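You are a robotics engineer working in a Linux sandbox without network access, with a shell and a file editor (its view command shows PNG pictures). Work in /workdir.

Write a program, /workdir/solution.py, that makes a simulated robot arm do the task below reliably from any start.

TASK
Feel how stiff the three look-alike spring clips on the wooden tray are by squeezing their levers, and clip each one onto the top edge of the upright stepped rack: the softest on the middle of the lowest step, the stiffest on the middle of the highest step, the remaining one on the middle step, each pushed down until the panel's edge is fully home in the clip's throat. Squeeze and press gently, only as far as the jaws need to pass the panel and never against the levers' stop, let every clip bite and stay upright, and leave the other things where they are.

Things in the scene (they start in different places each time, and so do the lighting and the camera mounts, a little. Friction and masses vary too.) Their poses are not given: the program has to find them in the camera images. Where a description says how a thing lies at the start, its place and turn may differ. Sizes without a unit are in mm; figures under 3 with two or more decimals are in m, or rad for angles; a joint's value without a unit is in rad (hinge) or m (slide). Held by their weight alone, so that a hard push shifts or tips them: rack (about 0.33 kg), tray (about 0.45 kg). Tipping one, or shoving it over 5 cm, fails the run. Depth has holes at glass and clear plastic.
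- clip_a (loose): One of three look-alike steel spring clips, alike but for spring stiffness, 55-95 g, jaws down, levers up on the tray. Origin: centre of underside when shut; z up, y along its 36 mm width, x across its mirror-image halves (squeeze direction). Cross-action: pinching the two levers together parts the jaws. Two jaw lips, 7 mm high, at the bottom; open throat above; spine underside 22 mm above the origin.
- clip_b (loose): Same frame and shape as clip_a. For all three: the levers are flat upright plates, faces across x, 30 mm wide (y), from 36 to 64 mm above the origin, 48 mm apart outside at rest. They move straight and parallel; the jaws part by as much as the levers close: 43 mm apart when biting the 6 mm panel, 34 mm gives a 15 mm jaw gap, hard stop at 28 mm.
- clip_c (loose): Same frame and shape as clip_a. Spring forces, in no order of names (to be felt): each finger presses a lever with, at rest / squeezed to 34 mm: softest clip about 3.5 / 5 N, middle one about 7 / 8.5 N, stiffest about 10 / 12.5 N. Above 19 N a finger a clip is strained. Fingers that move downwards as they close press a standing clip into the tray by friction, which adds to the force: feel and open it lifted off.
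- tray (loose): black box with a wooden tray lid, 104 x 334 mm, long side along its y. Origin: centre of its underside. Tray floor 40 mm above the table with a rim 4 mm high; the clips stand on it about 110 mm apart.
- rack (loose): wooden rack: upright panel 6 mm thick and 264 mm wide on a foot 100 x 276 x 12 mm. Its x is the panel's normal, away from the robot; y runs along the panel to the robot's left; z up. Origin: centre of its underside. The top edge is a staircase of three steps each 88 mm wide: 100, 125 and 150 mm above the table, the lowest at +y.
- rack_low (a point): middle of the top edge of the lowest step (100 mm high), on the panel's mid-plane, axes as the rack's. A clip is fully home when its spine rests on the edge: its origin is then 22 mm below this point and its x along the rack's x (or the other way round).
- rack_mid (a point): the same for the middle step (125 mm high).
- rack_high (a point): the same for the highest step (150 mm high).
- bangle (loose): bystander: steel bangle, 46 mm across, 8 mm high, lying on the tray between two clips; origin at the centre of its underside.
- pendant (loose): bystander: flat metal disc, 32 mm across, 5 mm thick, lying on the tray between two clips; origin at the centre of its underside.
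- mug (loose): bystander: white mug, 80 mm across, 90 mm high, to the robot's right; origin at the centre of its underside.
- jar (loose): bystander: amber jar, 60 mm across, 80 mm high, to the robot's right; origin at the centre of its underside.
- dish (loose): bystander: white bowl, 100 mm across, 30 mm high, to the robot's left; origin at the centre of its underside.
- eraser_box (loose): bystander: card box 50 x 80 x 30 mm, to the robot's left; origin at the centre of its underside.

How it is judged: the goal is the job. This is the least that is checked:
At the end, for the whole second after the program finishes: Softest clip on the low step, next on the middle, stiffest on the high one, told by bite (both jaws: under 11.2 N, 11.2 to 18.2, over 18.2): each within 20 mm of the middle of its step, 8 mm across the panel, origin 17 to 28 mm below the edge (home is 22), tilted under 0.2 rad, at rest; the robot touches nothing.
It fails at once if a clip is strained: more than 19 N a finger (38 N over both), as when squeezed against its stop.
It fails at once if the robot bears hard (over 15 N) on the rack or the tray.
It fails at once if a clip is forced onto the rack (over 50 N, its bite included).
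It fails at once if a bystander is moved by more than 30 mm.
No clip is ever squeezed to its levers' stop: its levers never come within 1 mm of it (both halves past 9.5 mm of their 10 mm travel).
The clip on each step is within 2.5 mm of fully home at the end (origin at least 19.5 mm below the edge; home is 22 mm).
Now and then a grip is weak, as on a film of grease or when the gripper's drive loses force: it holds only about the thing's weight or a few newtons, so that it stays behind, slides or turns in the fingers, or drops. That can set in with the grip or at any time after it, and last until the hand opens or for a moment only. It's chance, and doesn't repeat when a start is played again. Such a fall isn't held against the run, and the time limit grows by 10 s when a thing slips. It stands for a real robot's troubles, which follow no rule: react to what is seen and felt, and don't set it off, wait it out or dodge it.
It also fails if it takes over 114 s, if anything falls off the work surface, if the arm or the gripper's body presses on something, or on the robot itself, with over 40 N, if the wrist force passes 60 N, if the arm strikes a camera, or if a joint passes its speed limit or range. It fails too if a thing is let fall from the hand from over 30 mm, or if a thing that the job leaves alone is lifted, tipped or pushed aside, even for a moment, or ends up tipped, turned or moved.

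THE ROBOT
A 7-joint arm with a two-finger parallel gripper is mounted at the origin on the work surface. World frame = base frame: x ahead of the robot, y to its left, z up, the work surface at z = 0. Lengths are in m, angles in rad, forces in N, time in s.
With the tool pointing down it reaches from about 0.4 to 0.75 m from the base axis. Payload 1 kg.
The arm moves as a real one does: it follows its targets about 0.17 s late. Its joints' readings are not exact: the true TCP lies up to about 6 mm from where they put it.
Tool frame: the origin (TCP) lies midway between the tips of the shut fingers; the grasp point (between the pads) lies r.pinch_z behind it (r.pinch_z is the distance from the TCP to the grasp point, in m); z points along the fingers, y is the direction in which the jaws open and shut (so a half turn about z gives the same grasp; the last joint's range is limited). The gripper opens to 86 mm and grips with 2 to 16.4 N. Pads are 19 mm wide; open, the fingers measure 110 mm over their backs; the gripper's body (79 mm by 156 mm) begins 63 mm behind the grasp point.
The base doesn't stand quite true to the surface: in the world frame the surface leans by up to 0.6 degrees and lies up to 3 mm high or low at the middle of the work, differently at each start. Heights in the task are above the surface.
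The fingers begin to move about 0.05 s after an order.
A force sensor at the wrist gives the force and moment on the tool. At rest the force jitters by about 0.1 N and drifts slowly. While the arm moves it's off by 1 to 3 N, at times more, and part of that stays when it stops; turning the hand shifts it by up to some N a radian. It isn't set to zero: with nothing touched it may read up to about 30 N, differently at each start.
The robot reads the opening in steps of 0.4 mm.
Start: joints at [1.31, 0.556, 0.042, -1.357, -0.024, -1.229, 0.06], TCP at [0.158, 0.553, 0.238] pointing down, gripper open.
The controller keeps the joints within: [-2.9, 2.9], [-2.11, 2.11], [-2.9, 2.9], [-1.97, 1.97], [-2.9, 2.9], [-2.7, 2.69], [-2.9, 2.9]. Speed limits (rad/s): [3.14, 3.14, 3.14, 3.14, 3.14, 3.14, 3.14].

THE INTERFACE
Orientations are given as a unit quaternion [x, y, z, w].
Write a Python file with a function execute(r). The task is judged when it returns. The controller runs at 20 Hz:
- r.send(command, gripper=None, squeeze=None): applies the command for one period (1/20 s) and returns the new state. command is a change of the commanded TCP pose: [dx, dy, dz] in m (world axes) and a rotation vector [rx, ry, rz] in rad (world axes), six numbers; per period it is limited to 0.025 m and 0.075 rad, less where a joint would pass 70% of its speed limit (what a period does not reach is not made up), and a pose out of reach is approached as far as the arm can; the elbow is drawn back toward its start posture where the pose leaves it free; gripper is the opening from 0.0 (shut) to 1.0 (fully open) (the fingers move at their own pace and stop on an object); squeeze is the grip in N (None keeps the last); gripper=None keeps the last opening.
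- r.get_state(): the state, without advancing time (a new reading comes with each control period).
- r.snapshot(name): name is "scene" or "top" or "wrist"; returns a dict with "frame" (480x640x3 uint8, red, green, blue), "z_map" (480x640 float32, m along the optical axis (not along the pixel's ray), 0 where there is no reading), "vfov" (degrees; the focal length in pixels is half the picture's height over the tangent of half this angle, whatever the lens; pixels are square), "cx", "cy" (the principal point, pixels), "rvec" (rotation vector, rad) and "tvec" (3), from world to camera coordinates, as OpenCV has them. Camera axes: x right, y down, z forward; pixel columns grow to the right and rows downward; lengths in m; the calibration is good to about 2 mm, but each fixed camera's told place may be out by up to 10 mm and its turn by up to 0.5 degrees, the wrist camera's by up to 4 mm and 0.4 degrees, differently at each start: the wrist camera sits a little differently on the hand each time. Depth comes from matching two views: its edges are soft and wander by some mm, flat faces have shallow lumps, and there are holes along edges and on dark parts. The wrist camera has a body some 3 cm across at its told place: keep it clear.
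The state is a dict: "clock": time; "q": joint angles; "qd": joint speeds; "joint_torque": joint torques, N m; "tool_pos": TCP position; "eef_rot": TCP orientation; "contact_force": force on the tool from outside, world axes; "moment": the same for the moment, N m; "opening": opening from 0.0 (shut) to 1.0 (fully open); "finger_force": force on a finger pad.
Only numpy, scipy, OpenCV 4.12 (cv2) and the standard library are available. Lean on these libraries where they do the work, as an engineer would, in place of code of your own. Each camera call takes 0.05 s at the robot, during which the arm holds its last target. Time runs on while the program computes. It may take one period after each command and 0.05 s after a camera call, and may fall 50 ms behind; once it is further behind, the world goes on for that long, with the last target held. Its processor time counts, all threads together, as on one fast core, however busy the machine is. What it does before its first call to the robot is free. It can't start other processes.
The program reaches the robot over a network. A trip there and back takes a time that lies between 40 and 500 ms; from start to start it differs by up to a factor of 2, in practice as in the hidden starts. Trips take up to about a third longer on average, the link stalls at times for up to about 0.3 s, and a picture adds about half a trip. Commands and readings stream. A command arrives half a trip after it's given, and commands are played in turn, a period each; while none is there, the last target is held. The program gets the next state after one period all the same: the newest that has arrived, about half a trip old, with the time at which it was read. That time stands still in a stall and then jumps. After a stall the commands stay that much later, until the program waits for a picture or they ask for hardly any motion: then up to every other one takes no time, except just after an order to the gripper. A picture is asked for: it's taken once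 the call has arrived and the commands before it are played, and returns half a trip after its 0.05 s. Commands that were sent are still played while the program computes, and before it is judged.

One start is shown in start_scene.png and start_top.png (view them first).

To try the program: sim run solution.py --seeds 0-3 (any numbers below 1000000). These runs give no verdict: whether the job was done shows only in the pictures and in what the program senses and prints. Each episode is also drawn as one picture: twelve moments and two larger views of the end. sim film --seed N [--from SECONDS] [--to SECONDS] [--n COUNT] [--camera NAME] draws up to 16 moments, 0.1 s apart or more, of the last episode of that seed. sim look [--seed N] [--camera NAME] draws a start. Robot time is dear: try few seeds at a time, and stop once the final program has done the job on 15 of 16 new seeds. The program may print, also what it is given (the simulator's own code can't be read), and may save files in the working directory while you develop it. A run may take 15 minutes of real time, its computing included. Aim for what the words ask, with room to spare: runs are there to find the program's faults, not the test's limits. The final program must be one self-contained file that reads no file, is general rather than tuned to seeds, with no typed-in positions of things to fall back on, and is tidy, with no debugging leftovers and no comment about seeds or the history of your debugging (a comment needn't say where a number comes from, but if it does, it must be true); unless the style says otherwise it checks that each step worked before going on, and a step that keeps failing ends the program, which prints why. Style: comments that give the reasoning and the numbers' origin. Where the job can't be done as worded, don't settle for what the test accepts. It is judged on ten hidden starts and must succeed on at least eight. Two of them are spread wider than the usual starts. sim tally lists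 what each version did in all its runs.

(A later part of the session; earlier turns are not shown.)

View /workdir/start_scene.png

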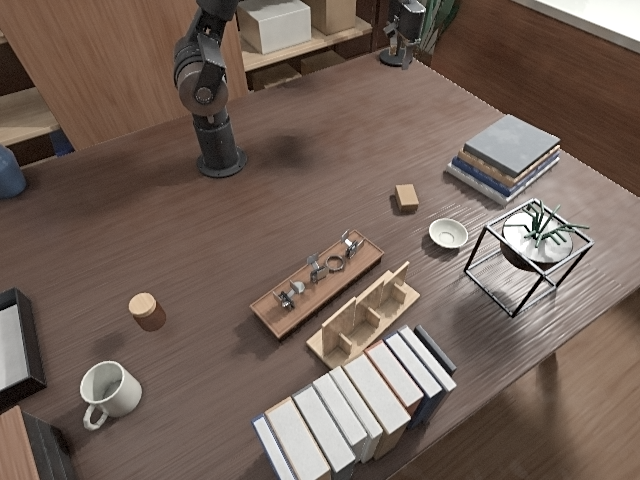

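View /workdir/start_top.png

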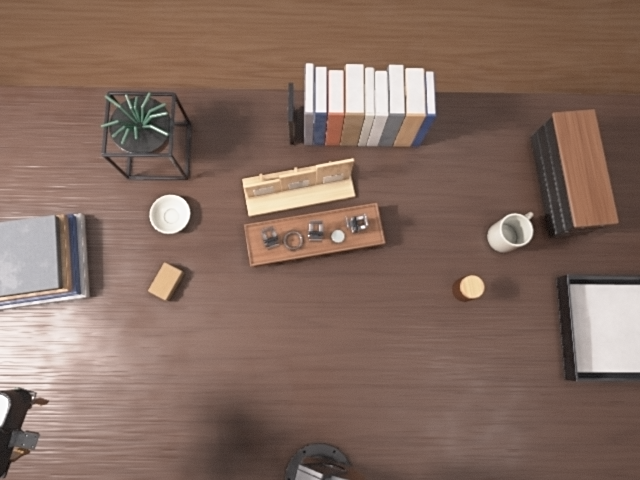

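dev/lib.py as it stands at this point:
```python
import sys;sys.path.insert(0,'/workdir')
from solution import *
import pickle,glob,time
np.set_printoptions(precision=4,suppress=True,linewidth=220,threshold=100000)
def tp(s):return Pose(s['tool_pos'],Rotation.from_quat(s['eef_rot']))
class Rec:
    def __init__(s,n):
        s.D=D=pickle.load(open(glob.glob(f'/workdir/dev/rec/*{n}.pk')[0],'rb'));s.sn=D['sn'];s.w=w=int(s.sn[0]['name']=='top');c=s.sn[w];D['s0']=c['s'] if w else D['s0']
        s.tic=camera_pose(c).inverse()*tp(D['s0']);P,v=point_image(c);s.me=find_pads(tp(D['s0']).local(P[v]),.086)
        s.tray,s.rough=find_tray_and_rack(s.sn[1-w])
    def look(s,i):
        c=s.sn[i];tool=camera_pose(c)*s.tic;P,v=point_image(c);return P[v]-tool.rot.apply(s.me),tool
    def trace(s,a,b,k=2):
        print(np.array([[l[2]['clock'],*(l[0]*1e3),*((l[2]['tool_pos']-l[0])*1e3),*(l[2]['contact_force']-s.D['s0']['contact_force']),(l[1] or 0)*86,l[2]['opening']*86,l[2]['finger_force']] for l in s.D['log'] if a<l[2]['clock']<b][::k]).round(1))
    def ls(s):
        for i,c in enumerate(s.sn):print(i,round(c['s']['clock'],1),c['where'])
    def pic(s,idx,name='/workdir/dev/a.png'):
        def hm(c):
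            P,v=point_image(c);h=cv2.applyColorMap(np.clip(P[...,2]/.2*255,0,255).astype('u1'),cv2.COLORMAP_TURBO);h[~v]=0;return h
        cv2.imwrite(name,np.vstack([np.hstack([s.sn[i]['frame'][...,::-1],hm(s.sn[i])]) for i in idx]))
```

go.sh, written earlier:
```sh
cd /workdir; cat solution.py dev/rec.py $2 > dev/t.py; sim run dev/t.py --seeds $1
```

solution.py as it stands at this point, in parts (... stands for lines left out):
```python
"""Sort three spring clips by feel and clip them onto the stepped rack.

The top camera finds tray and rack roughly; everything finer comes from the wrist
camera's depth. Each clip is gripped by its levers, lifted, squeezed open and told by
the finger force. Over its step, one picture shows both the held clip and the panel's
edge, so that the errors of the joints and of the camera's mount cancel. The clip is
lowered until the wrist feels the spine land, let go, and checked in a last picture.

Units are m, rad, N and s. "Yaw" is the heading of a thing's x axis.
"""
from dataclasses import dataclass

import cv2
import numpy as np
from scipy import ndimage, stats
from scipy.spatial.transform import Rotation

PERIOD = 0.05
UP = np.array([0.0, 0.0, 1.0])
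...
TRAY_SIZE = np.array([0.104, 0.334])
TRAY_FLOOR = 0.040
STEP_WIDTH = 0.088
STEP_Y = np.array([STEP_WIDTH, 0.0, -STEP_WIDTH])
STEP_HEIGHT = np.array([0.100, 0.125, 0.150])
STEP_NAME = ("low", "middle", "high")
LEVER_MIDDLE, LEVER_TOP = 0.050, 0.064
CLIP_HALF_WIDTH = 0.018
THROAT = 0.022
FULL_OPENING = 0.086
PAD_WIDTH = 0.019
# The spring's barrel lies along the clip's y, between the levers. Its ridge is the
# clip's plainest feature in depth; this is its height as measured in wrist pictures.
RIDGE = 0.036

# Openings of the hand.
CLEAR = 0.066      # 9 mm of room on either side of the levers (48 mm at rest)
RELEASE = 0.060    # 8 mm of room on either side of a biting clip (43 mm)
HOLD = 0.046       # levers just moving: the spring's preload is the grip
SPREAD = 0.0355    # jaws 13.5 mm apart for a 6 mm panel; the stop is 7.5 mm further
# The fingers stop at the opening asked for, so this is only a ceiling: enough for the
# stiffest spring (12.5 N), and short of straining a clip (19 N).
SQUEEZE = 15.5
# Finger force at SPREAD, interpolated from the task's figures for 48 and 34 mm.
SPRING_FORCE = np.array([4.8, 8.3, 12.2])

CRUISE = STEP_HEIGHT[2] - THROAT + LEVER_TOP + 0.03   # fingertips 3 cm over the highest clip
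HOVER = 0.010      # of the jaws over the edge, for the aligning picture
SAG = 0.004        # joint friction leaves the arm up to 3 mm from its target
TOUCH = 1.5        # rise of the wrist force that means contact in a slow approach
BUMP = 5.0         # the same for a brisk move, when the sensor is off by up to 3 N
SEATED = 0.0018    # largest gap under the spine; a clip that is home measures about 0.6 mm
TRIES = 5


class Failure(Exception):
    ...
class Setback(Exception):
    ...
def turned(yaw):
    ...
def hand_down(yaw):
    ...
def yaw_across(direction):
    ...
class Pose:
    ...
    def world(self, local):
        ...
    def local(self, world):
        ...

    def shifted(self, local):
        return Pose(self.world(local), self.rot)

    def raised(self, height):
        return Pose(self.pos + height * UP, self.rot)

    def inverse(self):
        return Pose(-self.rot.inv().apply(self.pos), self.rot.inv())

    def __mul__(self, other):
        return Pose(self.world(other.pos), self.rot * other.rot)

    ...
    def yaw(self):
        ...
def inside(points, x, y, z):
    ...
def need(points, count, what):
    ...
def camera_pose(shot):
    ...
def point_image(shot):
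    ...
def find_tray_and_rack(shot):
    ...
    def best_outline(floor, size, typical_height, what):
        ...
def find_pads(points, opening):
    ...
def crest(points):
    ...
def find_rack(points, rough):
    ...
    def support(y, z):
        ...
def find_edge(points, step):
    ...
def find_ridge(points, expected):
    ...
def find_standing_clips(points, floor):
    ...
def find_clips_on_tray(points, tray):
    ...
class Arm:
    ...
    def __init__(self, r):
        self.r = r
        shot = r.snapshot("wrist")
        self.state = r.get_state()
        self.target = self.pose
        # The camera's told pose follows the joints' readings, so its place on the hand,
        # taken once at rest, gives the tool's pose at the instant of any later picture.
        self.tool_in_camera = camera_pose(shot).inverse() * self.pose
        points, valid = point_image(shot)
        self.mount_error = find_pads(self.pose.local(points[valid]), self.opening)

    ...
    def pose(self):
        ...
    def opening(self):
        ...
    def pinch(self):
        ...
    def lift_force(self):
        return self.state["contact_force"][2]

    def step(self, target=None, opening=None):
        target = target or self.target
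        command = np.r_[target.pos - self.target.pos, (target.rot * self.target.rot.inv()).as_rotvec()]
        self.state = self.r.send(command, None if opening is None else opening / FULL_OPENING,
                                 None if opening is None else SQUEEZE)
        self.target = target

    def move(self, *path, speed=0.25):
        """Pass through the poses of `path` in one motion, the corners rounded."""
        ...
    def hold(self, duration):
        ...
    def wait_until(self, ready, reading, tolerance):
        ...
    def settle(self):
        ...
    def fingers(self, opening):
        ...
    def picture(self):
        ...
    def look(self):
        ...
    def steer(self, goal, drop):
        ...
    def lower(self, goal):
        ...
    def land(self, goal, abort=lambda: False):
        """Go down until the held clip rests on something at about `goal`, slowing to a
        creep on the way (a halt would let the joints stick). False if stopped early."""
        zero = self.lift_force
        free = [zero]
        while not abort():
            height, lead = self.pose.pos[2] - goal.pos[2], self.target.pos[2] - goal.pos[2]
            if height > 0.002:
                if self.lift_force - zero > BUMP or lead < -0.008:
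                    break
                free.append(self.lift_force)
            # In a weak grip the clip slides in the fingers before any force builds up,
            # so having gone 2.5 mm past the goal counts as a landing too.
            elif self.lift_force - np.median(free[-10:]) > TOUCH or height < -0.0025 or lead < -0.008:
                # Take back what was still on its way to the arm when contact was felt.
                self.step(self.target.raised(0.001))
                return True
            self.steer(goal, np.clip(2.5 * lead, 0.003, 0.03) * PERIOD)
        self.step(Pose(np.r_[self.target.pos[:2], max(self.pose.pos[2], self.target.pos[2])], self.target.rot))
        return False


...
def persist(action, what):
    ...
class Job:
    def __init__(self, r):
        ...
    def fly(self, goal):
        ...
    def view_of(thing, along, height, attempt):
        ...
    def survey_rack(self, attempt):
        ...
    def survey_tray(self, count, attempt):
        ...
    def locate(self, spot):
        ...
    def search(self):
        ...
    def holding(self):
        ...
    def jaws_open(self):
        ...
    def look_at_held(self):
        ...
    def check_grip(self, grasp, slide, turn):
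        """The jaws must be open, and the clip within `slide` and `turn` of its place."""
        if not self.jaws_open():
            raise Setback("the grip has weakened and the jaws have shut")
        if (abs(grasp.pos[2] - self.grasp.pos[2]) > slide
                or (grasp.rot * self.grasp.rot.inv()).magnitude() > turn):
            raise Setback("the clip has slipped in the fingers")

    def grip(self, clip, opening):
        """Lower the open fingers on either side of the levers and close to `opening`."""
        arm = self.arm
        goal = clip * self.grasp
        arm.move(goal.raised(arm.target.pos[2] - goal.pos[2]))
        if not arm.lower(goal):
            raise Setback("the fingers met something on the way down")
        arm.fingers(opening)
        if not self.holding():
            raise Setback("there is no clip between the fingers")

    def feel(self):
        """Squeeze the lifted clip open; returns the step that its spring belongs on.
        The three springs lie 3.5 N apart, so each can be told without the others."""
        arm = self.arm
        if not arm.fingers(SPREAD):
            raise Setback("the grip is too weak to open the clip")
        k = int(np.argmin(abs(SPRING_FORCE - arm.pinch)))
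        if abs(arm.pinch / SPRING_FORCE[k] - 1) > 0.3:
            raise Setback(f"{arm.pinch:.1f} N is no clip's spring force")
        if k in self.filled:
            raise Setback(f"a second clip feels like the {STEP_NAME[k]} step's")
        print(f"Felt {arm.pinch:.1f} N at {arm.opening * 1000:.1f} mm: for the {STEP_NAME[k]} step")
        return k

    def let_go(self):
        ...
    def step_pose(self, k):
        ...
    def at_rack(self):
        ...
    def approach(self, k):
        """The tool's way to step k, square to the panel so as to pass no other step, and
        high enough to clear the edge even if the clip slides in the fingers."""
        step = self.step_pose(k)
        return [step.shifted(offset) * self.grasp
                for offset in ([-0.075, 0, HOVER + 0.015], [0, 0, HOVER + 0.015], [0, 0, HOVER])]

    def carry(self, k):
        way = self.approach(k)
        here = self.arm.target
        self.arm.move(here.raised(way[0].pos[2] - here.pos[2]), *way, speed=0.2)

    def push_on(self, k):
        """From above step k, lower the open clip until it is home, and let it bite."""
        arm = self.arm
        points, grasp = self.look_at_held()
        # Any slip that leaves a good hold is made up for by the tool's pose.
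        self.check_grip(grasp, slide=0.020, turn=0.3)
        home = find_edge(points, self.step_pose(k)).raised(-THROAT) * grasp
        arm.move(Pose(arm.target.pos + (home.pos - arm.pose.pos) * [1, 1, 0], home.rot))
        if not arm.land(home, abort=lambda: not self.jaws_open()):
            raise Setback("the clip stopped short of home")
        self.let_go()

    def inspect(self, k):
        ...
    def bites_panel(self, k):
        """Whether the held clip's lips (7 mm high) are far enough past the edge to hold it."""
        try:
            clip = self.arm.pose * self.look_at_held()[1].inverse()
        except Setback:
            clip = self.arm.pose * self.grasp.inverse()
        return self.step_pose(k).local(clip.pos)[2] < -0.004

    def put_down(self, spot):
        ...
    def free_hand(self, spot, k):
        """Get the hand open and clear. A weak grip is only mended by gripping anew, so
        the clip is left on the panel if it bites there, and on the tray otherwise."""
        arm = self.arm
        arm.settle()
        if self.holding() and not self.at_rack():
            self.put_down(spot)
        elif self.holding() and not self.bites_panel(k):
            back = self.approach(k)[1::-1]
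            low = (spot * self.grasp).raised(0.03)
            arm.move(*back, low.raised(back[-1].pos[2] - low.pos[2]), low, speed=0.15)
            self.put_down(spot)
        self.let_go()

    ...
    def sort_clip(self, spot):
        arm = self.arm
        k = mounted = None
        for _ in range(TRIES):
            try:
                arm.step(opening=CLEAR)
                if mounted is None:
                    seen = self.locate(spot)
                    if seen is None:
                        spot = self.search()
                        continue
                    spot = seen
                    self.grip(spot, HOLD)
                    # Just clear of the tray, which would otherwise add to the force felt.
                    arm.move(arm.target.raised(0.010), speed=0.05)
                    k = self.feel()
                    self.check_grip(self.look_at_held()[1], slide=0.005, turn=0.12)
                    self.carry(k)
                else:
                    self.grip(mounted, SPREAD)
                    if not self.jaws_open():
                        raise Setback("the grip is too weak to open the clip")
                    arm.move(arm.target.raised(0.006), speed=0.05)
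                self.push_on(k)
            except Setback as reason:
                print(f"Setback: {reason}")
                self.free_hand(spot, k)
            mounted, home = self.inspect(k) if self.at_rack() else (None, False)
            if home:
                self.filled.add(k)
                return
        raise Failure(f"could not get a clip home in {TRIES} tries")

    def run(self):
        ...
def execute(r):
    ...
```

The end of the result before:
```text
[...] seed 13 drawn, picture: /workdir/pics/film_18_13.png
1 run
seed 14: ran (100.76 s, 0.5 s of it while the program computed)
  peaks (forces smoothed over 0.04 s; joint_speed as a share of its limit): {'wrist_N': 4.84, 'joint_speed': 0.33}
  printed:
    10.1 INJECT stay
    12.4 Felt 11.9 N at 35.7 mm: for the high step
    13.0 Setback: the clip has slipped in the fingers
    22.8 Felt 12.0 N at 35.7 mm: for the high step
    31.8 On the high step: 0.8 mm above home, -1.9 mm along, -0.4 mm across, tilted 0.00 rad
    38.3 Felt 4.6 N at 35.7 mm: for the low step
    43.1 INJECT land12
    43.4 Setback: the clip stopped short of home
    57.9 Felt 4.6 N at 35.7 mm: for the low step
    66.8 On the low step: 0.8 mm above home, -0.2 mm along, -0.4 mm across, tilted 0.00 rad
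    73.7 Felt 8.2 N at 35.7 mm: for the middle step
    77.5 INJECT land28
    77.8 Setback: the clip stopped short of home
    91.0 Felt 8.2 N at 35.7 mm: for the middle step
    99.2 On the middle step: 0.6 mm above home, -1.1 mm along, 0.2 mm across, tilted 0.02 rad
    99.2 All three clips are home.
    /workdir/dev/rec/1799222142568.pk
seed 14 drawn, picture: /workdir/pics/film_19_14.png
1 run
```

```bash
cd /workdir/dev; python3 - <<'E'
from lib import *
r=Rec('42568');r.trace(42.5,46.5,2);print();r.trace(77,80.5,2)
r=Rec('66256');r.trace(12,24,4)
E
cd ..; sim film --seed 14 --from 42.8 --to 46 --n 8 --camera wrist
```

```text
[[ 42.5 696.5 154.2 146.6   3.9  -1.    2.8  -0.4   0.1  -0.4  35.5  35.7   4.6]
 [ 42.6 696.3 154.3 143.6   3.   -1.7   3.8  -0.3   0.2  -0.7  35.5  35.7   4.6]
 [ 42.7 696.2 154.4 140.6   1.7  -1.5   5.3  -0.2  -0.4  -0.5  35.5  35.7   4.6]
 [ 42.8 696.2 154.5 137.6   2.   -1.3   8.4   0.5  -0.4  -0.4  35.5  35.7   4.6]
 [ 42.9 696.1 154.6 134.6   1.5  -0.9   9.5   0.1  -0.3  -0.7  35.5  35.7   4.6]
 [ 43.  696.1 154.6 131.6   1.1  -0.2  10.3  -0.3  -0.6  -0.6  35.5  35.7   4.6]
 [ 43.1 696.2 154.5 128.6   1.2   0.5  11.5  -0.2   0.1  -0.6  35.5  35.7   4.6]
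 [ 43.2 696.2 154.4 126.1   1.2   0.9  12.2  -0.4  -0.5  -0.5  35.5  35.7   4.6]
 [ 43.3 696.2 154.3 124.1   1.6   0.8  12.9  -0.3  -0.3  -0.6  35.5  41.9   3.2]
 [ 43.4 696.2 154.3 136.9   1.9   0.5  -2.6  -0.4  -0.2   0.4  35.5  43.    1.9]
 [ 43.5 696.2 154.3 136.9   1.9   0.4  -6.9   0.5   0.    0.6  35.5  43.    2. ]
 [ 43.6 696.2 154.3 136.9   1.9   0.2  -8.8   1.5  -0.   -0.8  35.5  43.    2. ]
 [ 43.7 696.2 154.3 136.9  -1.4  -0.4  -8.4   1.   -0.1  -1.9  35.5  43.    2. ]
 [ 43.8 696.2 154.3 136.9  -1.8  -0.5  -7.4   0.6  -0.1  -2.2  35.5  42.6   2. ]
 [ 43.9 696.2 154.3 136.9  -1.6  -0.5  -5.8   0.1  -0.2  -2.4  35.5  43.    2. ]
 [ 44.  696.2 154.3 136.9  -0.3  -0.4  -2.6  -0.7  -0.2  -1.9  35.5  43.    2. ]
 [ 44.1 696.2 154.3 136.9  -0.   -0.5  -1.5  -0.6  -0.1  -1.9  35.5  43.    2. ]
 [ 44.2 696.2 154.3 136.9   0.2  -0.4  -0.7  -0.8  -0.   -1.8  35.5  43.    2. ]
 [ 44.3 696.2 154.3 136.9   0.4  -0.4  -0.2  -0.6  -0.2  -1.8  35.5  43.    2. ]
 [ 44.4 696.2 154.3 136.9   0.6  -0.4   0.1  -0.6   0.   -1.8  35.5  43.    2. ]
 [ 44.5 696.2 154.3 136.9   0.7  -0.3   0.3  -0.8  -0.   -1.7  35.5  43.    2. ]
 [ 44.6 696.2 154.3 136.9   0.9  -0.3   0.4  -0.9  -0.1  -1.9  35.5  43.    2. ]
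 [ 44.7 696.2 154.3 136.9   0.9  -0.3   0.5  -0.8  -0.1  -2.   35.5  43.    2. ]
 [ 45.2 696.4 154.2 139.9   1.5  -0.1  -2.   -0.8   0.1  -1.8  35.5  43.    2. ]
 [ 45.3 697.  154.1 146.8   1.   -0.   -8.9  -0.8  -0.   -1.8  35.5  43.    2. ]
 [ 45.4 694.7 153.7 154.7   3.4   0.5 -16.8  -0.7   0.1  -1.6  35.5  43.    2. ]
 [ 45.5 688.5 152.9 161.6   9.3   1.1 -22.4   0.5   0.3  -1.7  35.5  43.    2. ]
 [ 45.6 678.1 151.8 164.6  18.4   1.2 -21.9  -0.8  -0.4  -0.5  35.5  48.7   0.1]
 [ 45.7 664.5 150.5 164.6  31.8   0.4 -12.1   0.5  -0.3  -0.7  35.5  48.    2. ]
 [ 45.8 651.  149.2 164.6  42.8   2.9  -2.7   1.2   0.9   0.6  35.5  48.    2. ]
 [ 45.9 638.  146.9 164.6  46.7   6.    0.9   0.2   0.7  -0.4  35.5  48.    2. ]
 [ 46.  627.8 141.1 164.6  45.9  10.6   2.2   0.   -0.   -0.6  35.5  48.    2. ]
 [ 46.1 620.2 131.7 164.6  38.7  18.4   3.5   0.7  -0.1   0.1  35.5  48.    2. ]
 [ 46.2 615.2 118.6 164.6  30.8  30.2   3.9   0.1   0.7   0.7  35.5  48.    2. ]
 [ 46.3 610.9 104.6 164.6  24.3  39.6   4.2   0.1  -0.2  -0.8  35.5  48.    2. ]
 [ 46.4 606.6  90.7 164.6  19.7  47.8   4.4   0.1  -0.5  -0.4  35.5  48.    2. ]]

[[ 77.1 706.6  66.3 174.6   1.   -0.5   0.8   0.3  -0.3  -0.6  35.5  35.7   8.2]
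 [ 77.2 705.9  66.6 174.6   1.7  -0.9   0.6   0.1  -0.5  -0.7  35.5  35.7   8.2]
 [ 77.3 705.3  66.9 174.6   2.4  -1.    0.5   0.1  -0.4  -0.5  35.5  35.7   8.2]
 [ 77.4 704.6  67.2 174.6   3.6  -1.5   0.5   0.2  -0.2  -0.6  35.5  35.7   8.2]
 [ 77.5 704.4  67.3 171.6   4.4  -2.1   3.3   0.2  -0.3  -0.5  35.5  35.7   8.2]
 [ 77.6 704.2  67.4 168.6   4.4  -2.2   5.8   0.3  -0.1  -0.3  35.5  35.7   8.2]
 [ 77.7 704.   67.6 165.6   2.2  -1.4   5.2  -0.2  -0.4  -0.2  35.5  66.1   0. ]
 [ 77.8 704.   67.6 170.7   2.2  -1.1  -0.3   0.6  -0.4  -0.5  35.5  48.    2.2]
 [ 77.9 704.   67.6 170.7   2.2  -1.   -0.5  -0.3  -1.    3.8  35.5  48.4   2. ]
 [ 78.  704.   67.6 170.7   2.2  -0.9  -0.7   0.1  -0.9   2.3  35.5  48.    2. ]
 [ 78.1 704.   67.6 170.7   1.9  -0.6  -0.7  -0.1  -0.6   0.9  35.5  48.    2. ]
 [ 78.2 704.   67.6 170.7   1.5  -0.   -0.7   0.2  -0.4  -0.1  35.5  48.    2. ]
 [ 78.6 704.4  67.4 173.4   0.3   0.7  -3.   -0.2  -0.5  -1.   35.5  48.    2. ]
 [ 78.7 704.3  66.9 178.8   0.4   1.1  -8.2  -0.   -0.3  -0.9  35.5  48.    2. ]
 [ 78.8 700.3  66.  184.2   3.5   1.8 -13.5   0.5  -0.2  -1.   35.5  48.    2. ]
 [ 78.9 692.3  64.8 188.7  10.3   2.3 -16.9  -0.3   0.1  -1.3  35.5  48.    2. ]
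 [ 79.  679.8  63.5 189.6  23.1   2.3 -12.2   0.1  -0.4  -0.9  35.5  48.    2. ]
 [ 79.1 666.2  62.2 189.6  36.7   3.5  -8.1   0.2  -0.5  -0.8  35.5  48.    2. ]
 [ 79.2 652.7  60.9 189.6  42.4   2.9   0.1   0.6  -0.8  -0.1  35.5  48.    2. ]
 [ 79.3 639.1  58.7 189.6  45.6   4.    1.5  -0.2  -0.4  -0.6  35.5  48.    2. ]
 [ 79.4 625.6  55.3 189.6  46.6   6.4   2.7  -0.4  -0.3  -0.9  35.5  48.    2. ]
 [ 79.5 612.1  50.6 189.6  47.    9.9   3.3   0.5  -0.6  -0.7  35.5  48.    2. ]
 [ 79.6 598.6  45.1 189.6  48.6  13.7   3.5  -0.   -0.3  -0.2  35.5  48.    2. ]
 [ 79.7 585.1  39.6 189.6  47.9  16.1   3.6   0.5   0.2  -1.3  35.5  48.    2. ]
 [ 79.8 571.6  34.1 189.6  52.6  19.    3.8   0.    0.7  -0.   35.5  48.    2. ]
 [ 79.9 558.1  28.5 189.6  50.9  18.8   4.1   0.2   0.   -0.4  35.5  48.    2. ]
 [ 80.  544.6  23.  189.6  55.9  20.9   4.1   0.5  -0.5  -0.1  35.5  48.    2. ]
 [ 80.  531.1  17.5 189.6  69.4  26.5   4.1   0.5  -0.5  -0.1  35.5  48.    2. ]
 [ 80.  520.5  13.2 186.5  80.   30.8   7.2   0.5  -0.5  -0.1  35.5  48.    2. ]
 [ 80.3 513.7  10.4 179.3  50.3  19.1  14.8  -0.4  -0.9   0.1  35.5  48.    2. ]
 [ 80.4 510.9   9.2 168.   49.7  19.2  23.5   1.3  -0.   -0.9  35.5  48.    2. ]]
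[[  12.   439.6 -118.2   83.4    1.4   -0.4   -1.8    0.1    0.1    0.5   46.    48.4    2. ]
 [  12.3  439.6 -118.2   89.2    1.4   -0.4   -7.5    0.2    0.2    0.3   46.    48.4    2. ]
 [  12.5  439.6 -118.2   91.3    0.6   -0.1   -9.7    0.7    0.4    0.8   46.2   48.4    2. ]
 [  12.7  439.6 -118.2   91.3   -2.     1.1   -6.3    0.3   -0.3   -0.7   37.6   48.4    2. ]
 [  12.8  439.6 -118.2   91.3    0.3    0.6   -1.7    0.1    0.1   -0.6   35.5   48.4    2. ]
 [  13.1  439.6 -118.2   91.3    1.1    0.2   -0.4    0.1    0.2   -0.2   35.5   48.4    2. ]
 [  13.2  439.6 -118.2   91.3    1.1   -0.4    0.    -0.1   -0.3   -0.6   35.5   48.4    2. ]
 [  13.5  439.6 -118.2   91.3    1.3   -0.2    0.2   -0.1   -0.3   -0.7   35.5   48.4    2. ]
 [  13.5  439.6 -118.2   91.3    1.3   -0.2    0.2   -0.    -0.3   -0.6   35.5   48.4    2. ]
 [  13.9  439.6 -118.2   91.3    1.4   -0.3    0.3   -0.    -0.2   -0.6   35.5   48.4    2. ]
 [  14.1  439.6 -118.2   91.3    1.3   -0.3    0.3   -0.    -0.    -0.5   35.5   48.4    2. ]
 [  14.3  439.6 -118.2   91.3    1.3   -0.3    0.3   -0.    -0.2   -0.6   35.5   48.4    2. ]
 [  14.4  439.6 -118.2   91.3    1.3   -0.3    0.3    0.    -0.1   -0.6   35.5   48.4    2. ]
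 [  14.7  439.6 -118.2   91.3    1.3   -0.3    0.3   -0.1    0.1   -0.7   35.5   48.4    2. ]
 [  15.3  440.5 -117.1   91.3    0.5   -1.3    0.3    0.1   -0.    -0.8   35.5   48.4    2. ]
 [  15.4  441.1 -116.3   90.    -0.1   -2.2    1.6   -0.1    0.    -0.7   35.5   48.4    2. ]
 [  15.7  441.1 -115.9   86.4    1.3   -1.3    5.7    0.    -0.2   -0.9   35.5   48.4    2. ]
 [  15.8  440.8 -115.8   84.2    1.7   -1.     8.    -0.1   -0.    -1.    35.5   48.4    2. ]
 [  16.   440.4 -115.6   82.9    3.7   -1.6    7.3   -0.     0.4   -0.5   35.5   48.4    2. ]
 [  16.2  440.  -115.4   82.2    4.4   -2.2    4.4   -0.2   -0.4   -1.    35.5   48.4    2. ]
 [  16.5  439.7 -115.2   81.6    2.8   -1.5    2.4    0.4    0.2   -0.7   35.5   48.4    2. ]
 [  16.6  439.5 -115.2   81.     2.2   -0.9    1.9    0.4    0.1   -0.5   35.5   48.4    2. ]
 [  16.9  439.4 -115.3   80.4    1.8   -0.4    1.7    0.4    0.2   -0.9   35.5   48.4    2. ]
 [  17.1  439.4 -115.4   79.8    1.6   -0.2    1.8    0.2    0.1    0.9   35.5   48.4    2. ]
 [  17.3  439.4 -115.4   80.8    1.7   -0.2    0.6   -0.2    0.5    3.8   55.3   48.4    2. ]
 [  17.5  439.4 -115.4   80.8    1.9   -0.3   -0.1    0.2   -0.1    0.3   60.    49.1    0. ]
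 [  17.6  439.4 -115.4   80.8    1.6   -0.2   -0.4    0.1   -0.     0.1   60.    56.3    0. ]
 [  17.8  439.4 -115.4   80.8    1.1    0.    -0.5   -0.8   -0.1    0.1   60.    59.9    0. ]
 [  18.1  439.4 -115.4   84.6    1.     0.1   -4.3    0.    -0.1    0.3   60.    59.9    0. ]
 [  18.3  439.4 -115.4   98.6    0.9    0.1  -18.2    0.    -0.2   -0.1   60.    59.9    0. ]
 [  18.4  439.4 -115.4  114.5    0.1    0.3  -34.1    0.3    0.2   -0.2   60.    59.9    0. ]
 [  18.7  439.4 -115.4  120.8   -1.1   -0.1  -29.7    0.5   -0.9   -0.7   60.    59.9    0. ]
 [  18.9  440.  -116.4  121.9    0.3    0.7  -13.9    0.6   -0.2    0.    66.    59.9    0. ]
 [  19.1  440.7 -117.8  123.3    0.     2.1   -4.8    0.3   -0.2    0.3   66.    60.6    0. ]
 [  19.3  440.7 -117.8  123.3    0.1    2.1   -2.2    0.    -0.2   -0.1   66.    66.1    0. ]
 [  19.9  440.8 -117.6  123.3    1.    -0.8    0.3   -0.1    0.1    0.    66.    66.1    0. ]
 [  20.1  441.3 -116.9  123.3    0.6   -1.8    0.4    0.1    0.1   -0.2   66.    66.1    0. ]
 [  20.3  441.4 -116.3  118.3    0.6   -2.4    5.5    0.     0.2   -0.2   66.    66.1    0. ]
 [  20.5  441.3 -115.9  108.3    0.9   -2.9   15.6    0.5   -0.    -0.    66.    66.1    0. ]
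 [  20.7  441.1 -115.5   98.3    4.8   -4.1   24.7    0.6   -0.6    0.4   66.    66.1    0. ]
 [  20.9  440.7 -115.1   88.3    3.4   -3.3   23.6   -0.1    0.4   -0.    66.    66.1    0. ]
 [  21.1  440.4 -114.9   81.3    2.6   -1.6   18.5    0.3   -0.     0.4   66.    66.1    0. ]
 [  21.3  440.4 -114.9   81.3    2.    -0.6    8.1    0.5    0.3   -0.2   66.    66.1    0. ]
 [  21.5  440.4 -114.9   81.3    1.3    0.1    1.1    0.2   -0.2   -0.3   66.    66.1    0. ]
 [  21.5  440.4 -114.9   81.3    1.3    0.1    1.1    0.2   -0.2   -0.3   66.    66.1    0. ]
 [  21.9  440.4 -114.9   81.3    1.6    0.1    0.4    0.2   -0.2    0.2   66.    66.1    0. ]
 [  22.1  440.4 -114.9   81.3    1.5    0.2    0.3    0.3   -0.     0.1   59.4   66.1    0. ]
 [  22.3  440.4 -114.9   81.3    1.5    0.2    0.3    0.2   -0.1    0.2   50.5   63.9    0. ]
 [  22.5  440.4 -114.9   81.3    1.5    0.2    0.3    0.2   -0.1    0.2   46.    56.3    0. ]
 [  22.7  440.4 -114.9   81.3    1.8   -0.4    0.6    0.6    0.3    1.7   46.    46.9   10.2]
 [  22.9  440.4 -114.9   81.3    1.7   -0.4    0.6    0.7    0.4    2.    46.    46.2   10.4]
 [  23.1  440.4 -114.9   83.5    1.8   -0.4   -1.6    0.6    0.6    2.1   46.    46.2   10.4]
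 [  23.3  440.4 -114.9   89.2    1.8   -0.4   -7.3    0.3    0.5    2.5   46.    46.2   10.5]
 [  23.5  440.4 -114.9   91.3    1.8   -0.4   -9.4    0.4    0.4    2.4   44.1   46.2   10.4]
 [  23.7  440.4 -114.9   91.3   -2.6    1.    -8.7   -0.1   -0.2   -1.4   35.5   46.2   10.2]
 [  23.9  440.4 -114.9   91.3   -0.6    0.9   -2.7   -0.7   -0.3   -0.9   35.5   44.4   10.5]]
picture: /workdir/pics/part_2_14.png
```

```bash
cd /workdir/dev; python3 - <<'E'
from lib import *
r=Rec('42568');r.trace(77.5,78.0,1)
r=Rec('66256');r.trace(41.3,42.0,1)
# isolated glitches anywhere?
for f in sorted(glob.glob('rec/*.pk')):
    L=pickle.load(open(f,'rb'))['log']
    if len(L)<9: continue
    a=np.array([[l[2]['clock'],l[2]['opening']*86,l[2]['finger_force'],*l[2]['contact_force'],*l[2]['tool_pos']*1e3] for l in L])
    d=abs(a-ndimage.median_filter(a,(5,1)))
    print(f[-8:-3],d.max(0).round(1),'backwards clock',(np.diff(a[:,0])<0).sum(),'max gap',np.diff(a[:,0]).max().round(2))
E
```

View /workdir/pics/part_2_14.png

```text
[[ 77.6 704.3  67.4 170.1   4.5  -2.2   4.6   0.8  -0.1  -0.3  35.5  35.7   8.2]
 [ 77.6 704.2  67.4 168.6   4.4  -2.2   5.8   0.3  -0.1  -0.3  35.5  35.7   8.2]
 [ 77.6 704.1  67.5 167.1   3.5  -1.9   6.    0.3  -0.9  -0.4  35.5  35.7   8.2]
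 [ 77.7 704.   67.6 165.6   2.2  -1.4   5.2  -0.2  -0.4  -0.2  35.5  66.1   0. ]
 [ 77.8 704.   67.6 170.7   2.   -1.2  -0.4   0.1  -0.6  -0.1  35.5  52.7   0. ]
 [ 77.8 704.   67.6 170.7   2.2  -1.1  -0.3   0.6  -0.4  -0.5  35.5  48.    2.2]
 [ 77.8 704.   67.6 170.7   2.2  -1.   -0.4  -0.4  -0.5   2.5  35.5  48.4   2. ]
 [ 77.9 704.   67.6 170.7   2.2  -1.   -0.5  -0.3  -1.    3.8  35.5  48.4   2. ]
 [ 78.  704.   67.6 170.7   2.2  -0.9  -0.7  -0.4  -0.7   4.1  35.5  48.4   2. ]
 [ 78.  704.   67.6 170.7   2.2  -0.9  -0.7   0.1  -0.9   2.3  35.5  48.    2. ]]
[[ 41.3 485.3  60.  164.3 -39.7 -56.5  -9.1  -1.2  -1.2  -0.4  35.5  35.7   4.6]
 [ 41.4 491.2  68.  164.3 -42.4 -60.2  -5.1  -0.3  -1.1  -0.9  35.5  35.7   4.6]
 [ 41.4 497.1  75.9 164.3 -44.3 -63.2  -1.6  -1.   -0.2  -0.9  35.5  35.7   4.6]
 [ 41.5 503.   83.8 164.3 -45.6 -66.    2.2  -0.2   0.7  -0.3  35.5  35.7   4.6]
 [ 41.5 508.9  91.7 164.3 -47.6 -69.8   4.5   0.2  -0.5  -0.9  35.5  35.7   4.6]
 [ 41.6 515.3  98.2 164.3 -50.5 -72.2   5.1  -0.8  -1.4  -1.2  35.5  35.7   4.6]
 [ 41.6 522.1 103.1 164.3 -52.8 -71.6   5.4  -1.2  -0.7  -2.4  35.5  35.7   4.6]
 [ 41.7 529.3 106.6 164.3 -52.6 -65.2   5.7  -1.2   0.2  -1.6  35.5  41.9   3.2]
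 [ 41.7 537.1 108.7 164.3 -56.5 -62.    5.8   0.5   0.2  -0.8  35.5  53.1   0. ]
 [ 41.7 545.2 109.2 164.3 -64.6 -62.6   5.8   0.5   0.2  -0.8  35.5  53.1   0. ]
 [ 41.8 553.8 108.3 164.3 -68.5 -55.2   5.8  -0.    0.6  -1.5  35.5  47.6   2.6]
 [ 41.8 562.9 105.9 164.3 -71.9 -45.1   5.7  -0.4  -0.3  -0.5  35.5  48.    2.1]
 [ 41.9 572.  103.6 164.3 -69.1 -27.2   5.8   0.6  -0.1   0.3  35.5  48.    2. ]
 [ 42.  579.7 101.5 163.2 -71.8 -18.7   6.8   0.7   0.3  -1.5  35.5  48.    2. ]]
02739 [0.  0.  0.  2.  1.2 2.  0.5 0.8 1.4] backwards clock 0 max gap 0.51
32284 [0.1 0.  0.2 1.7 1.8 2.3 1.  0.9 1.3] backwards clock 0 max gap 0.57
35933 [0.1 0.  0.4 1.8 2.  3.4 1.1 0.9 0.9] backwards clock 0 max gap 0.54
53095 [0.1 0.  0.3 1.8 1.6 2.3 1.5 1.7 0.6] backwards clock 0 max gap 0.66
52607 [0.1 0.  0.2 2.  1.7 1.8 0.7 0.9 2.3] backwards clock 0 max gap 0.61
54529 [0.1 0.  0.1 2.  1.7 1.9 1.3 1.4 1.4] backwards clock 0 max gap 0.56
55033 [0.1 0.  0.4 2.5 1.6 4.2 0.8 0.9 1.5] backwards clock 0 max gap 0.57
57751 [0.1 0.  0.4 2.  2.6 3.  1.7 0.4 2. ] backwards clock 0 max gap 0.53
89103 [0.  0.  0.8 2.4 1.8 5.4 1.2 1.1 1.1] backwards clock 0 max gap 0.68
91186 [0.1 0.  0.1 1.4 1.9 2.6 0.7 1.3 0.8] backwards clock 0 max gap 0.64
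92470 [0.1 0.  0.3 1.9 2.2 2.8 1.2 0.8 1.7] backwards clock 0 max gap 0.57
66256 [0.1 5.4 2.6 3.3 2.1 2.3 2.2 2.2 1.5] backwards clock 0 max gap 0.66
42568 [ 0.  18.   2.2  1.6  1.7  4.7  1.   1.2  1. ] backwards clock 0 max gap 0.62
```

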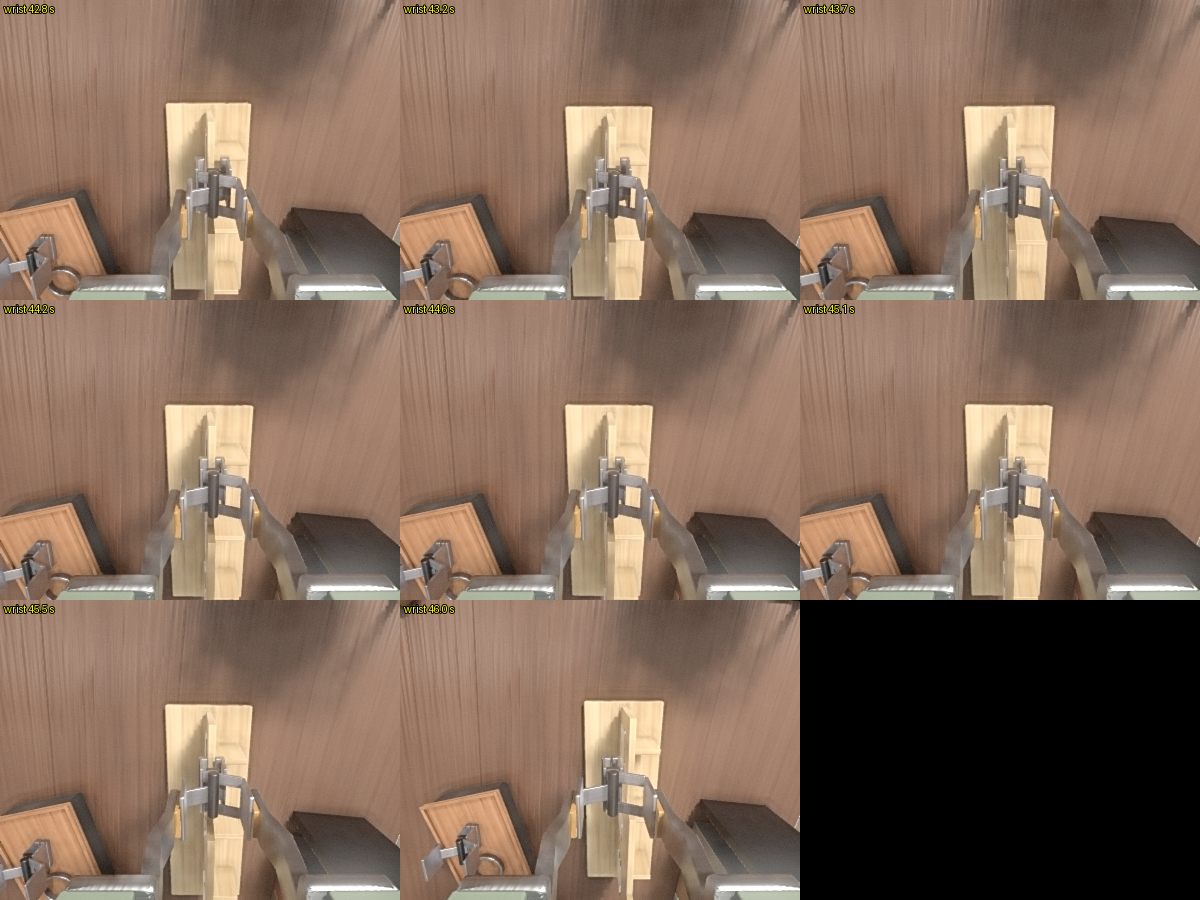

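```bash
cd /workdir; python3 - <<'E'
s=open('solution.py').read()
def rep(a,b):
    global s
    assert s.count(a)==1,a
    s=s.replace(a,b)
rep('''HOLD = 0.046       # levers just moving: the spring's preload is the grip
''','''# A clip is carried with its levers barely moved. The spring's preload is grip enough, and
# a wound-up spring would fling the fingers open if their drive gave way.
HOLD = 0.047
FEEL = 0.042       # well into the spring's travel
''')
rep('''# Finger force at SPREAD, interpolated from the task's figures for 48 and 34 mm.
SPRING_FORCE = np.array([4.8, 8.3, 12.2])''','''# Finger force at FEEL, interpolated from the task's figures for 48 and 34 mm.
SPRING_FORCE = np.array([4.1, 7.6, 11.1])''')
rep('''HOVER = 0.010      # of the jaws over the edge, for the aligning picture
''','''HOVER = 0.025      # of the jaws over the edge on arrival: as far as a clip can slide unseen
READY = 0.007      # of the jaws over the edge when they are opened
''')
rep("Each clip is gripped by its levers, lifted, squeezed open and told by\nthe finger force.","Each clip is gripped by its levers, lifted, squeezed and told by\nthe finger force.")
rep("The clip is\nlowered until","The clip is\nopened, lowered until")
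rep("from dataclasses import","from collections import deque\nfrom dataclasses import")
rep('''        self.target = self.pose
        # The camera''','''        self.target = self.pose
        self.forces = deque([self.state["contact_force"][2]], maxlen=3)
        # The camera''')
rep('''        return self.state["contact_force"][2]
''','''        """Upward force on the tool, but for an unknown zero; a median against spikes."""
        return np.median(self.forces)
''')
rep('''        self.target = target

''','''        self.target = target
        self.forces.append(self.state["contact_force"][2])

''')
rep('''                if self.lift_force - zero > BUMP or lead < -0.008:
                    break
''','''                if self.lift_force - zero > BUMP or lead < -0.008:
                    self.step(self.target.raised(max(0, height - lead)))   # take the load off
                    break
''')
rep('''        self.step(Pose(np.r_[self.target.pos[:2], max(self.pose.pos[2], self.target.pos[2])], self.target.rot))
''','')
rep('''        """The jaws must be open, and the clip within `slide` and `turn` of its place."""
        if not self.jaws_open():
            raise Setback("the grip has weakened and the jaws have shut")
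''','''        """The clip must be within `slide` and `turn` of its place in the fingers."""
''')
rep('''"""Squeeze the lifted clip open; returns''','''"""Squeeze the lifted clip; returns''')
rep('''        if not arm.fingers(SPREAD):
            raise Setback("the grip is too weak to open the clip")
        k =''','''        if not arm.fingers(FEEL):
            raise Setback("the grip is too weak to move the levers")
        k =''')
rep('''step")
        return k
''','''step")
        arm.fingers(HOLD)
        return k
''')
rep('''        """The tool's way to step k, square to the panel so as to pass no other step, and
        high enough to clear the edge even if the clip slides in the fingers."""
        step = self.step_pose(k)
        return [step.shifted(offset) * self.grasp
                for offset in ([-0.075, 0, HOVER + 0.015], [0, 0, HOVER + 0.015], [0, 0, HOVER])]
''','''        """The tool's places before and over step k: the way between them is square to
        the panel, so that it passes no other step and no other clip."""
        return [self.step_pose(k).shifted([x, 0, HOVER]) * self.grasp for x in (-0.075, 0)]
''')
rep('''        way = self.approach(k)
        here = self.arm.target
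        self.arm.move(here.raised(way[0].pos[2] - here.pos[2]), *way, speed=0.2)
''','''        before, over = self.approach(k)
        self.arm.move(self.arm.target.at_height_of(before), before, over, speed=0.2)
''')
rep('''    def inverse(self):''','''    def at_height_of(self, other):
        return self.raised(other.pos[2] - self.pos[2])

    def inverse(self):''')
rep("arm.move(goal.raised(arm.target.pos[2] - goal.pos[2]))","arm.move(goal.at_height_of(arm.target))")
rep("lower the open clip until it is home, and let it bite","open the clip, lower it until it is home, and let it bite")
rep('''        arm.move(Pose(arm.target.pos + (home.pos - arm.pose.pos) * [1, 1, 0], home.rot))
''','''        ready = home.raised(min(THROAT + READY, arm.pose.pos[2] - home.pos[2]))
        arm.move(Pose(arm.target.pos + ready.pos - arm.pose.pos, home.rot), speed=0.1)
        if not arm.fingers(SPREAD):
            raise Setback("the grip is too weak to open the clip")
''')
rep('''        """Whether the held clip's lips (7 mm high) are far enough past the edge to hold it."""
''','''        """Whether the held clip has the panel between its lips."""
''')
rep("return self.step_pose(k).local(clip.pos)[2] < -0.004","return self.arm.opening < HOLD - 0.001 and self.step_pose(k).local(clip.pos)[2] < -0.002")
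rep('''            back = self.approach(k)[1::-1]
            low = (spot * self.grasp).raised(0.03)
            arm.move(*back, low.raised(back[-1].pos[2] - low.pos[2]), low, speed=0.15)
''','''            before, over = self.approach(k)
            low = (spot * self.grasp).raised(0.03)
            arm.move(over, speed=0.1)
            arm.move(before, low.at_height_of(before), low, speed=0.15)
''')
rep('''                        raise Setback("the grip is too weak to open the clip")
                    arm.move(''','''                        raise Setback("the grip is too weak to free the clip from the panel")
                    arm.move(''')
open('solution.py','w').write(s)
E
echo fake2 land12 carry > dev/plan.txt; sh dev/go.sh 15 dev/inj.py;  echo land26 carry land4 > dev/plan.txt; sh dev/go.sh 16 dev/inj.py
```

```text
seed 15: ran (105.94 s, 0.48 s of it while the program computed)
  peaks (forces smoothed over 0.04 s; joint_speed as a share of its limit): {'wrist_N': 5.28, 'joint_speed': 0.26}
  printed:
    18.1 Felt 7.5 N at 42.2 mm: for the middle step
    24.5 INJECT fake2
    24.6 Setback: the clip stopped short of home
    28.9 On the middle step: 8.5 mm above home, -1.0 mm along, -0.2 mm across, tilted 0.01 rad
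    38.1 On the middle step: 0.5 mm above home, -1.1 mm along, -0.7 mm across, tilted 0.00 rad
    45.1 Felt 10.9 N at 42.2 mm: for the high step
    51.8 INJECT land12
    52.1 Setback: the clip stopped short of home
    55.9 On the high step: 15.3 mm above home, 0.1 mm along, -0.2 mm across, tilted 0.02 rad
    65.2 On the high step: 0.5 mm above home, -0.2 mm along, -0.6 mm across, tilted 0.01 rad
    72.9 Felt 4.0 N at 42.2 mm: for the low step
    75.2 INJECT carry
    79.7 Setback: the grip is too weak to open the clip
    93.8 Felt 4.0 N at 42.2 mm: for the low step
    104.4 On the low step: 0.8 mm above home, -0.4 mm along, 0.6 mm across, tilted 0.00 rad
    104.4 All three clips are home.
    /workdir/dev/rec/1799222305046.pk
seed 15 drawn, picture: /workdir/pics/film_20_15.png
1 run
seed 16: ran (92.74 s, 0.27 s of it while the program computed)
  peaks (forces smoothed over 0.04 s; joint_speed as a share of its limit): {'wrist_N': 7.04, 'joint_speed': 0.31}
  printed:
    11.9 Felt 7.5 N at 42.2 mm: for the middle step
    16.8 INJECT land26
    17.2 Setback: the clip stopped short of home
    31.3 Felt 7.5 N at 42.2 mm: for the middle step
    40.7 On the middle step: 1.0 mm above home, -0.3 mm along, 0.5 mm across, tilted 0.01 rad
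    46.8 Felt 4.0 N at 42.2 mm: for the low step
    49.1 INJECT carry
    52.6 Setback: the grip is too weak to open the clip
    65.2 Felt 4.0 N at 42.2 mm: for the low step
    74.3 On the low step: 1.0 mm above home, -0.8 mm along, 0.6 mm across, tilted 0.01 rad
    80.6 Felt 10.9 N at 42.2 mm: for the high step
    87.4 INJECT land4
    87.7 Setback: the clip stopped short of home
    91.3 On the high step: 1.0 mm above home, -0.8 mm along, 0.4 mm across, tilted 0.02 rad
    91.3 All three clips are home.
    /workdir/dev/rec/1799222366655.pk
seed 16 drawn, picture: /workdir/pics/film_21_16.png
1 run
```

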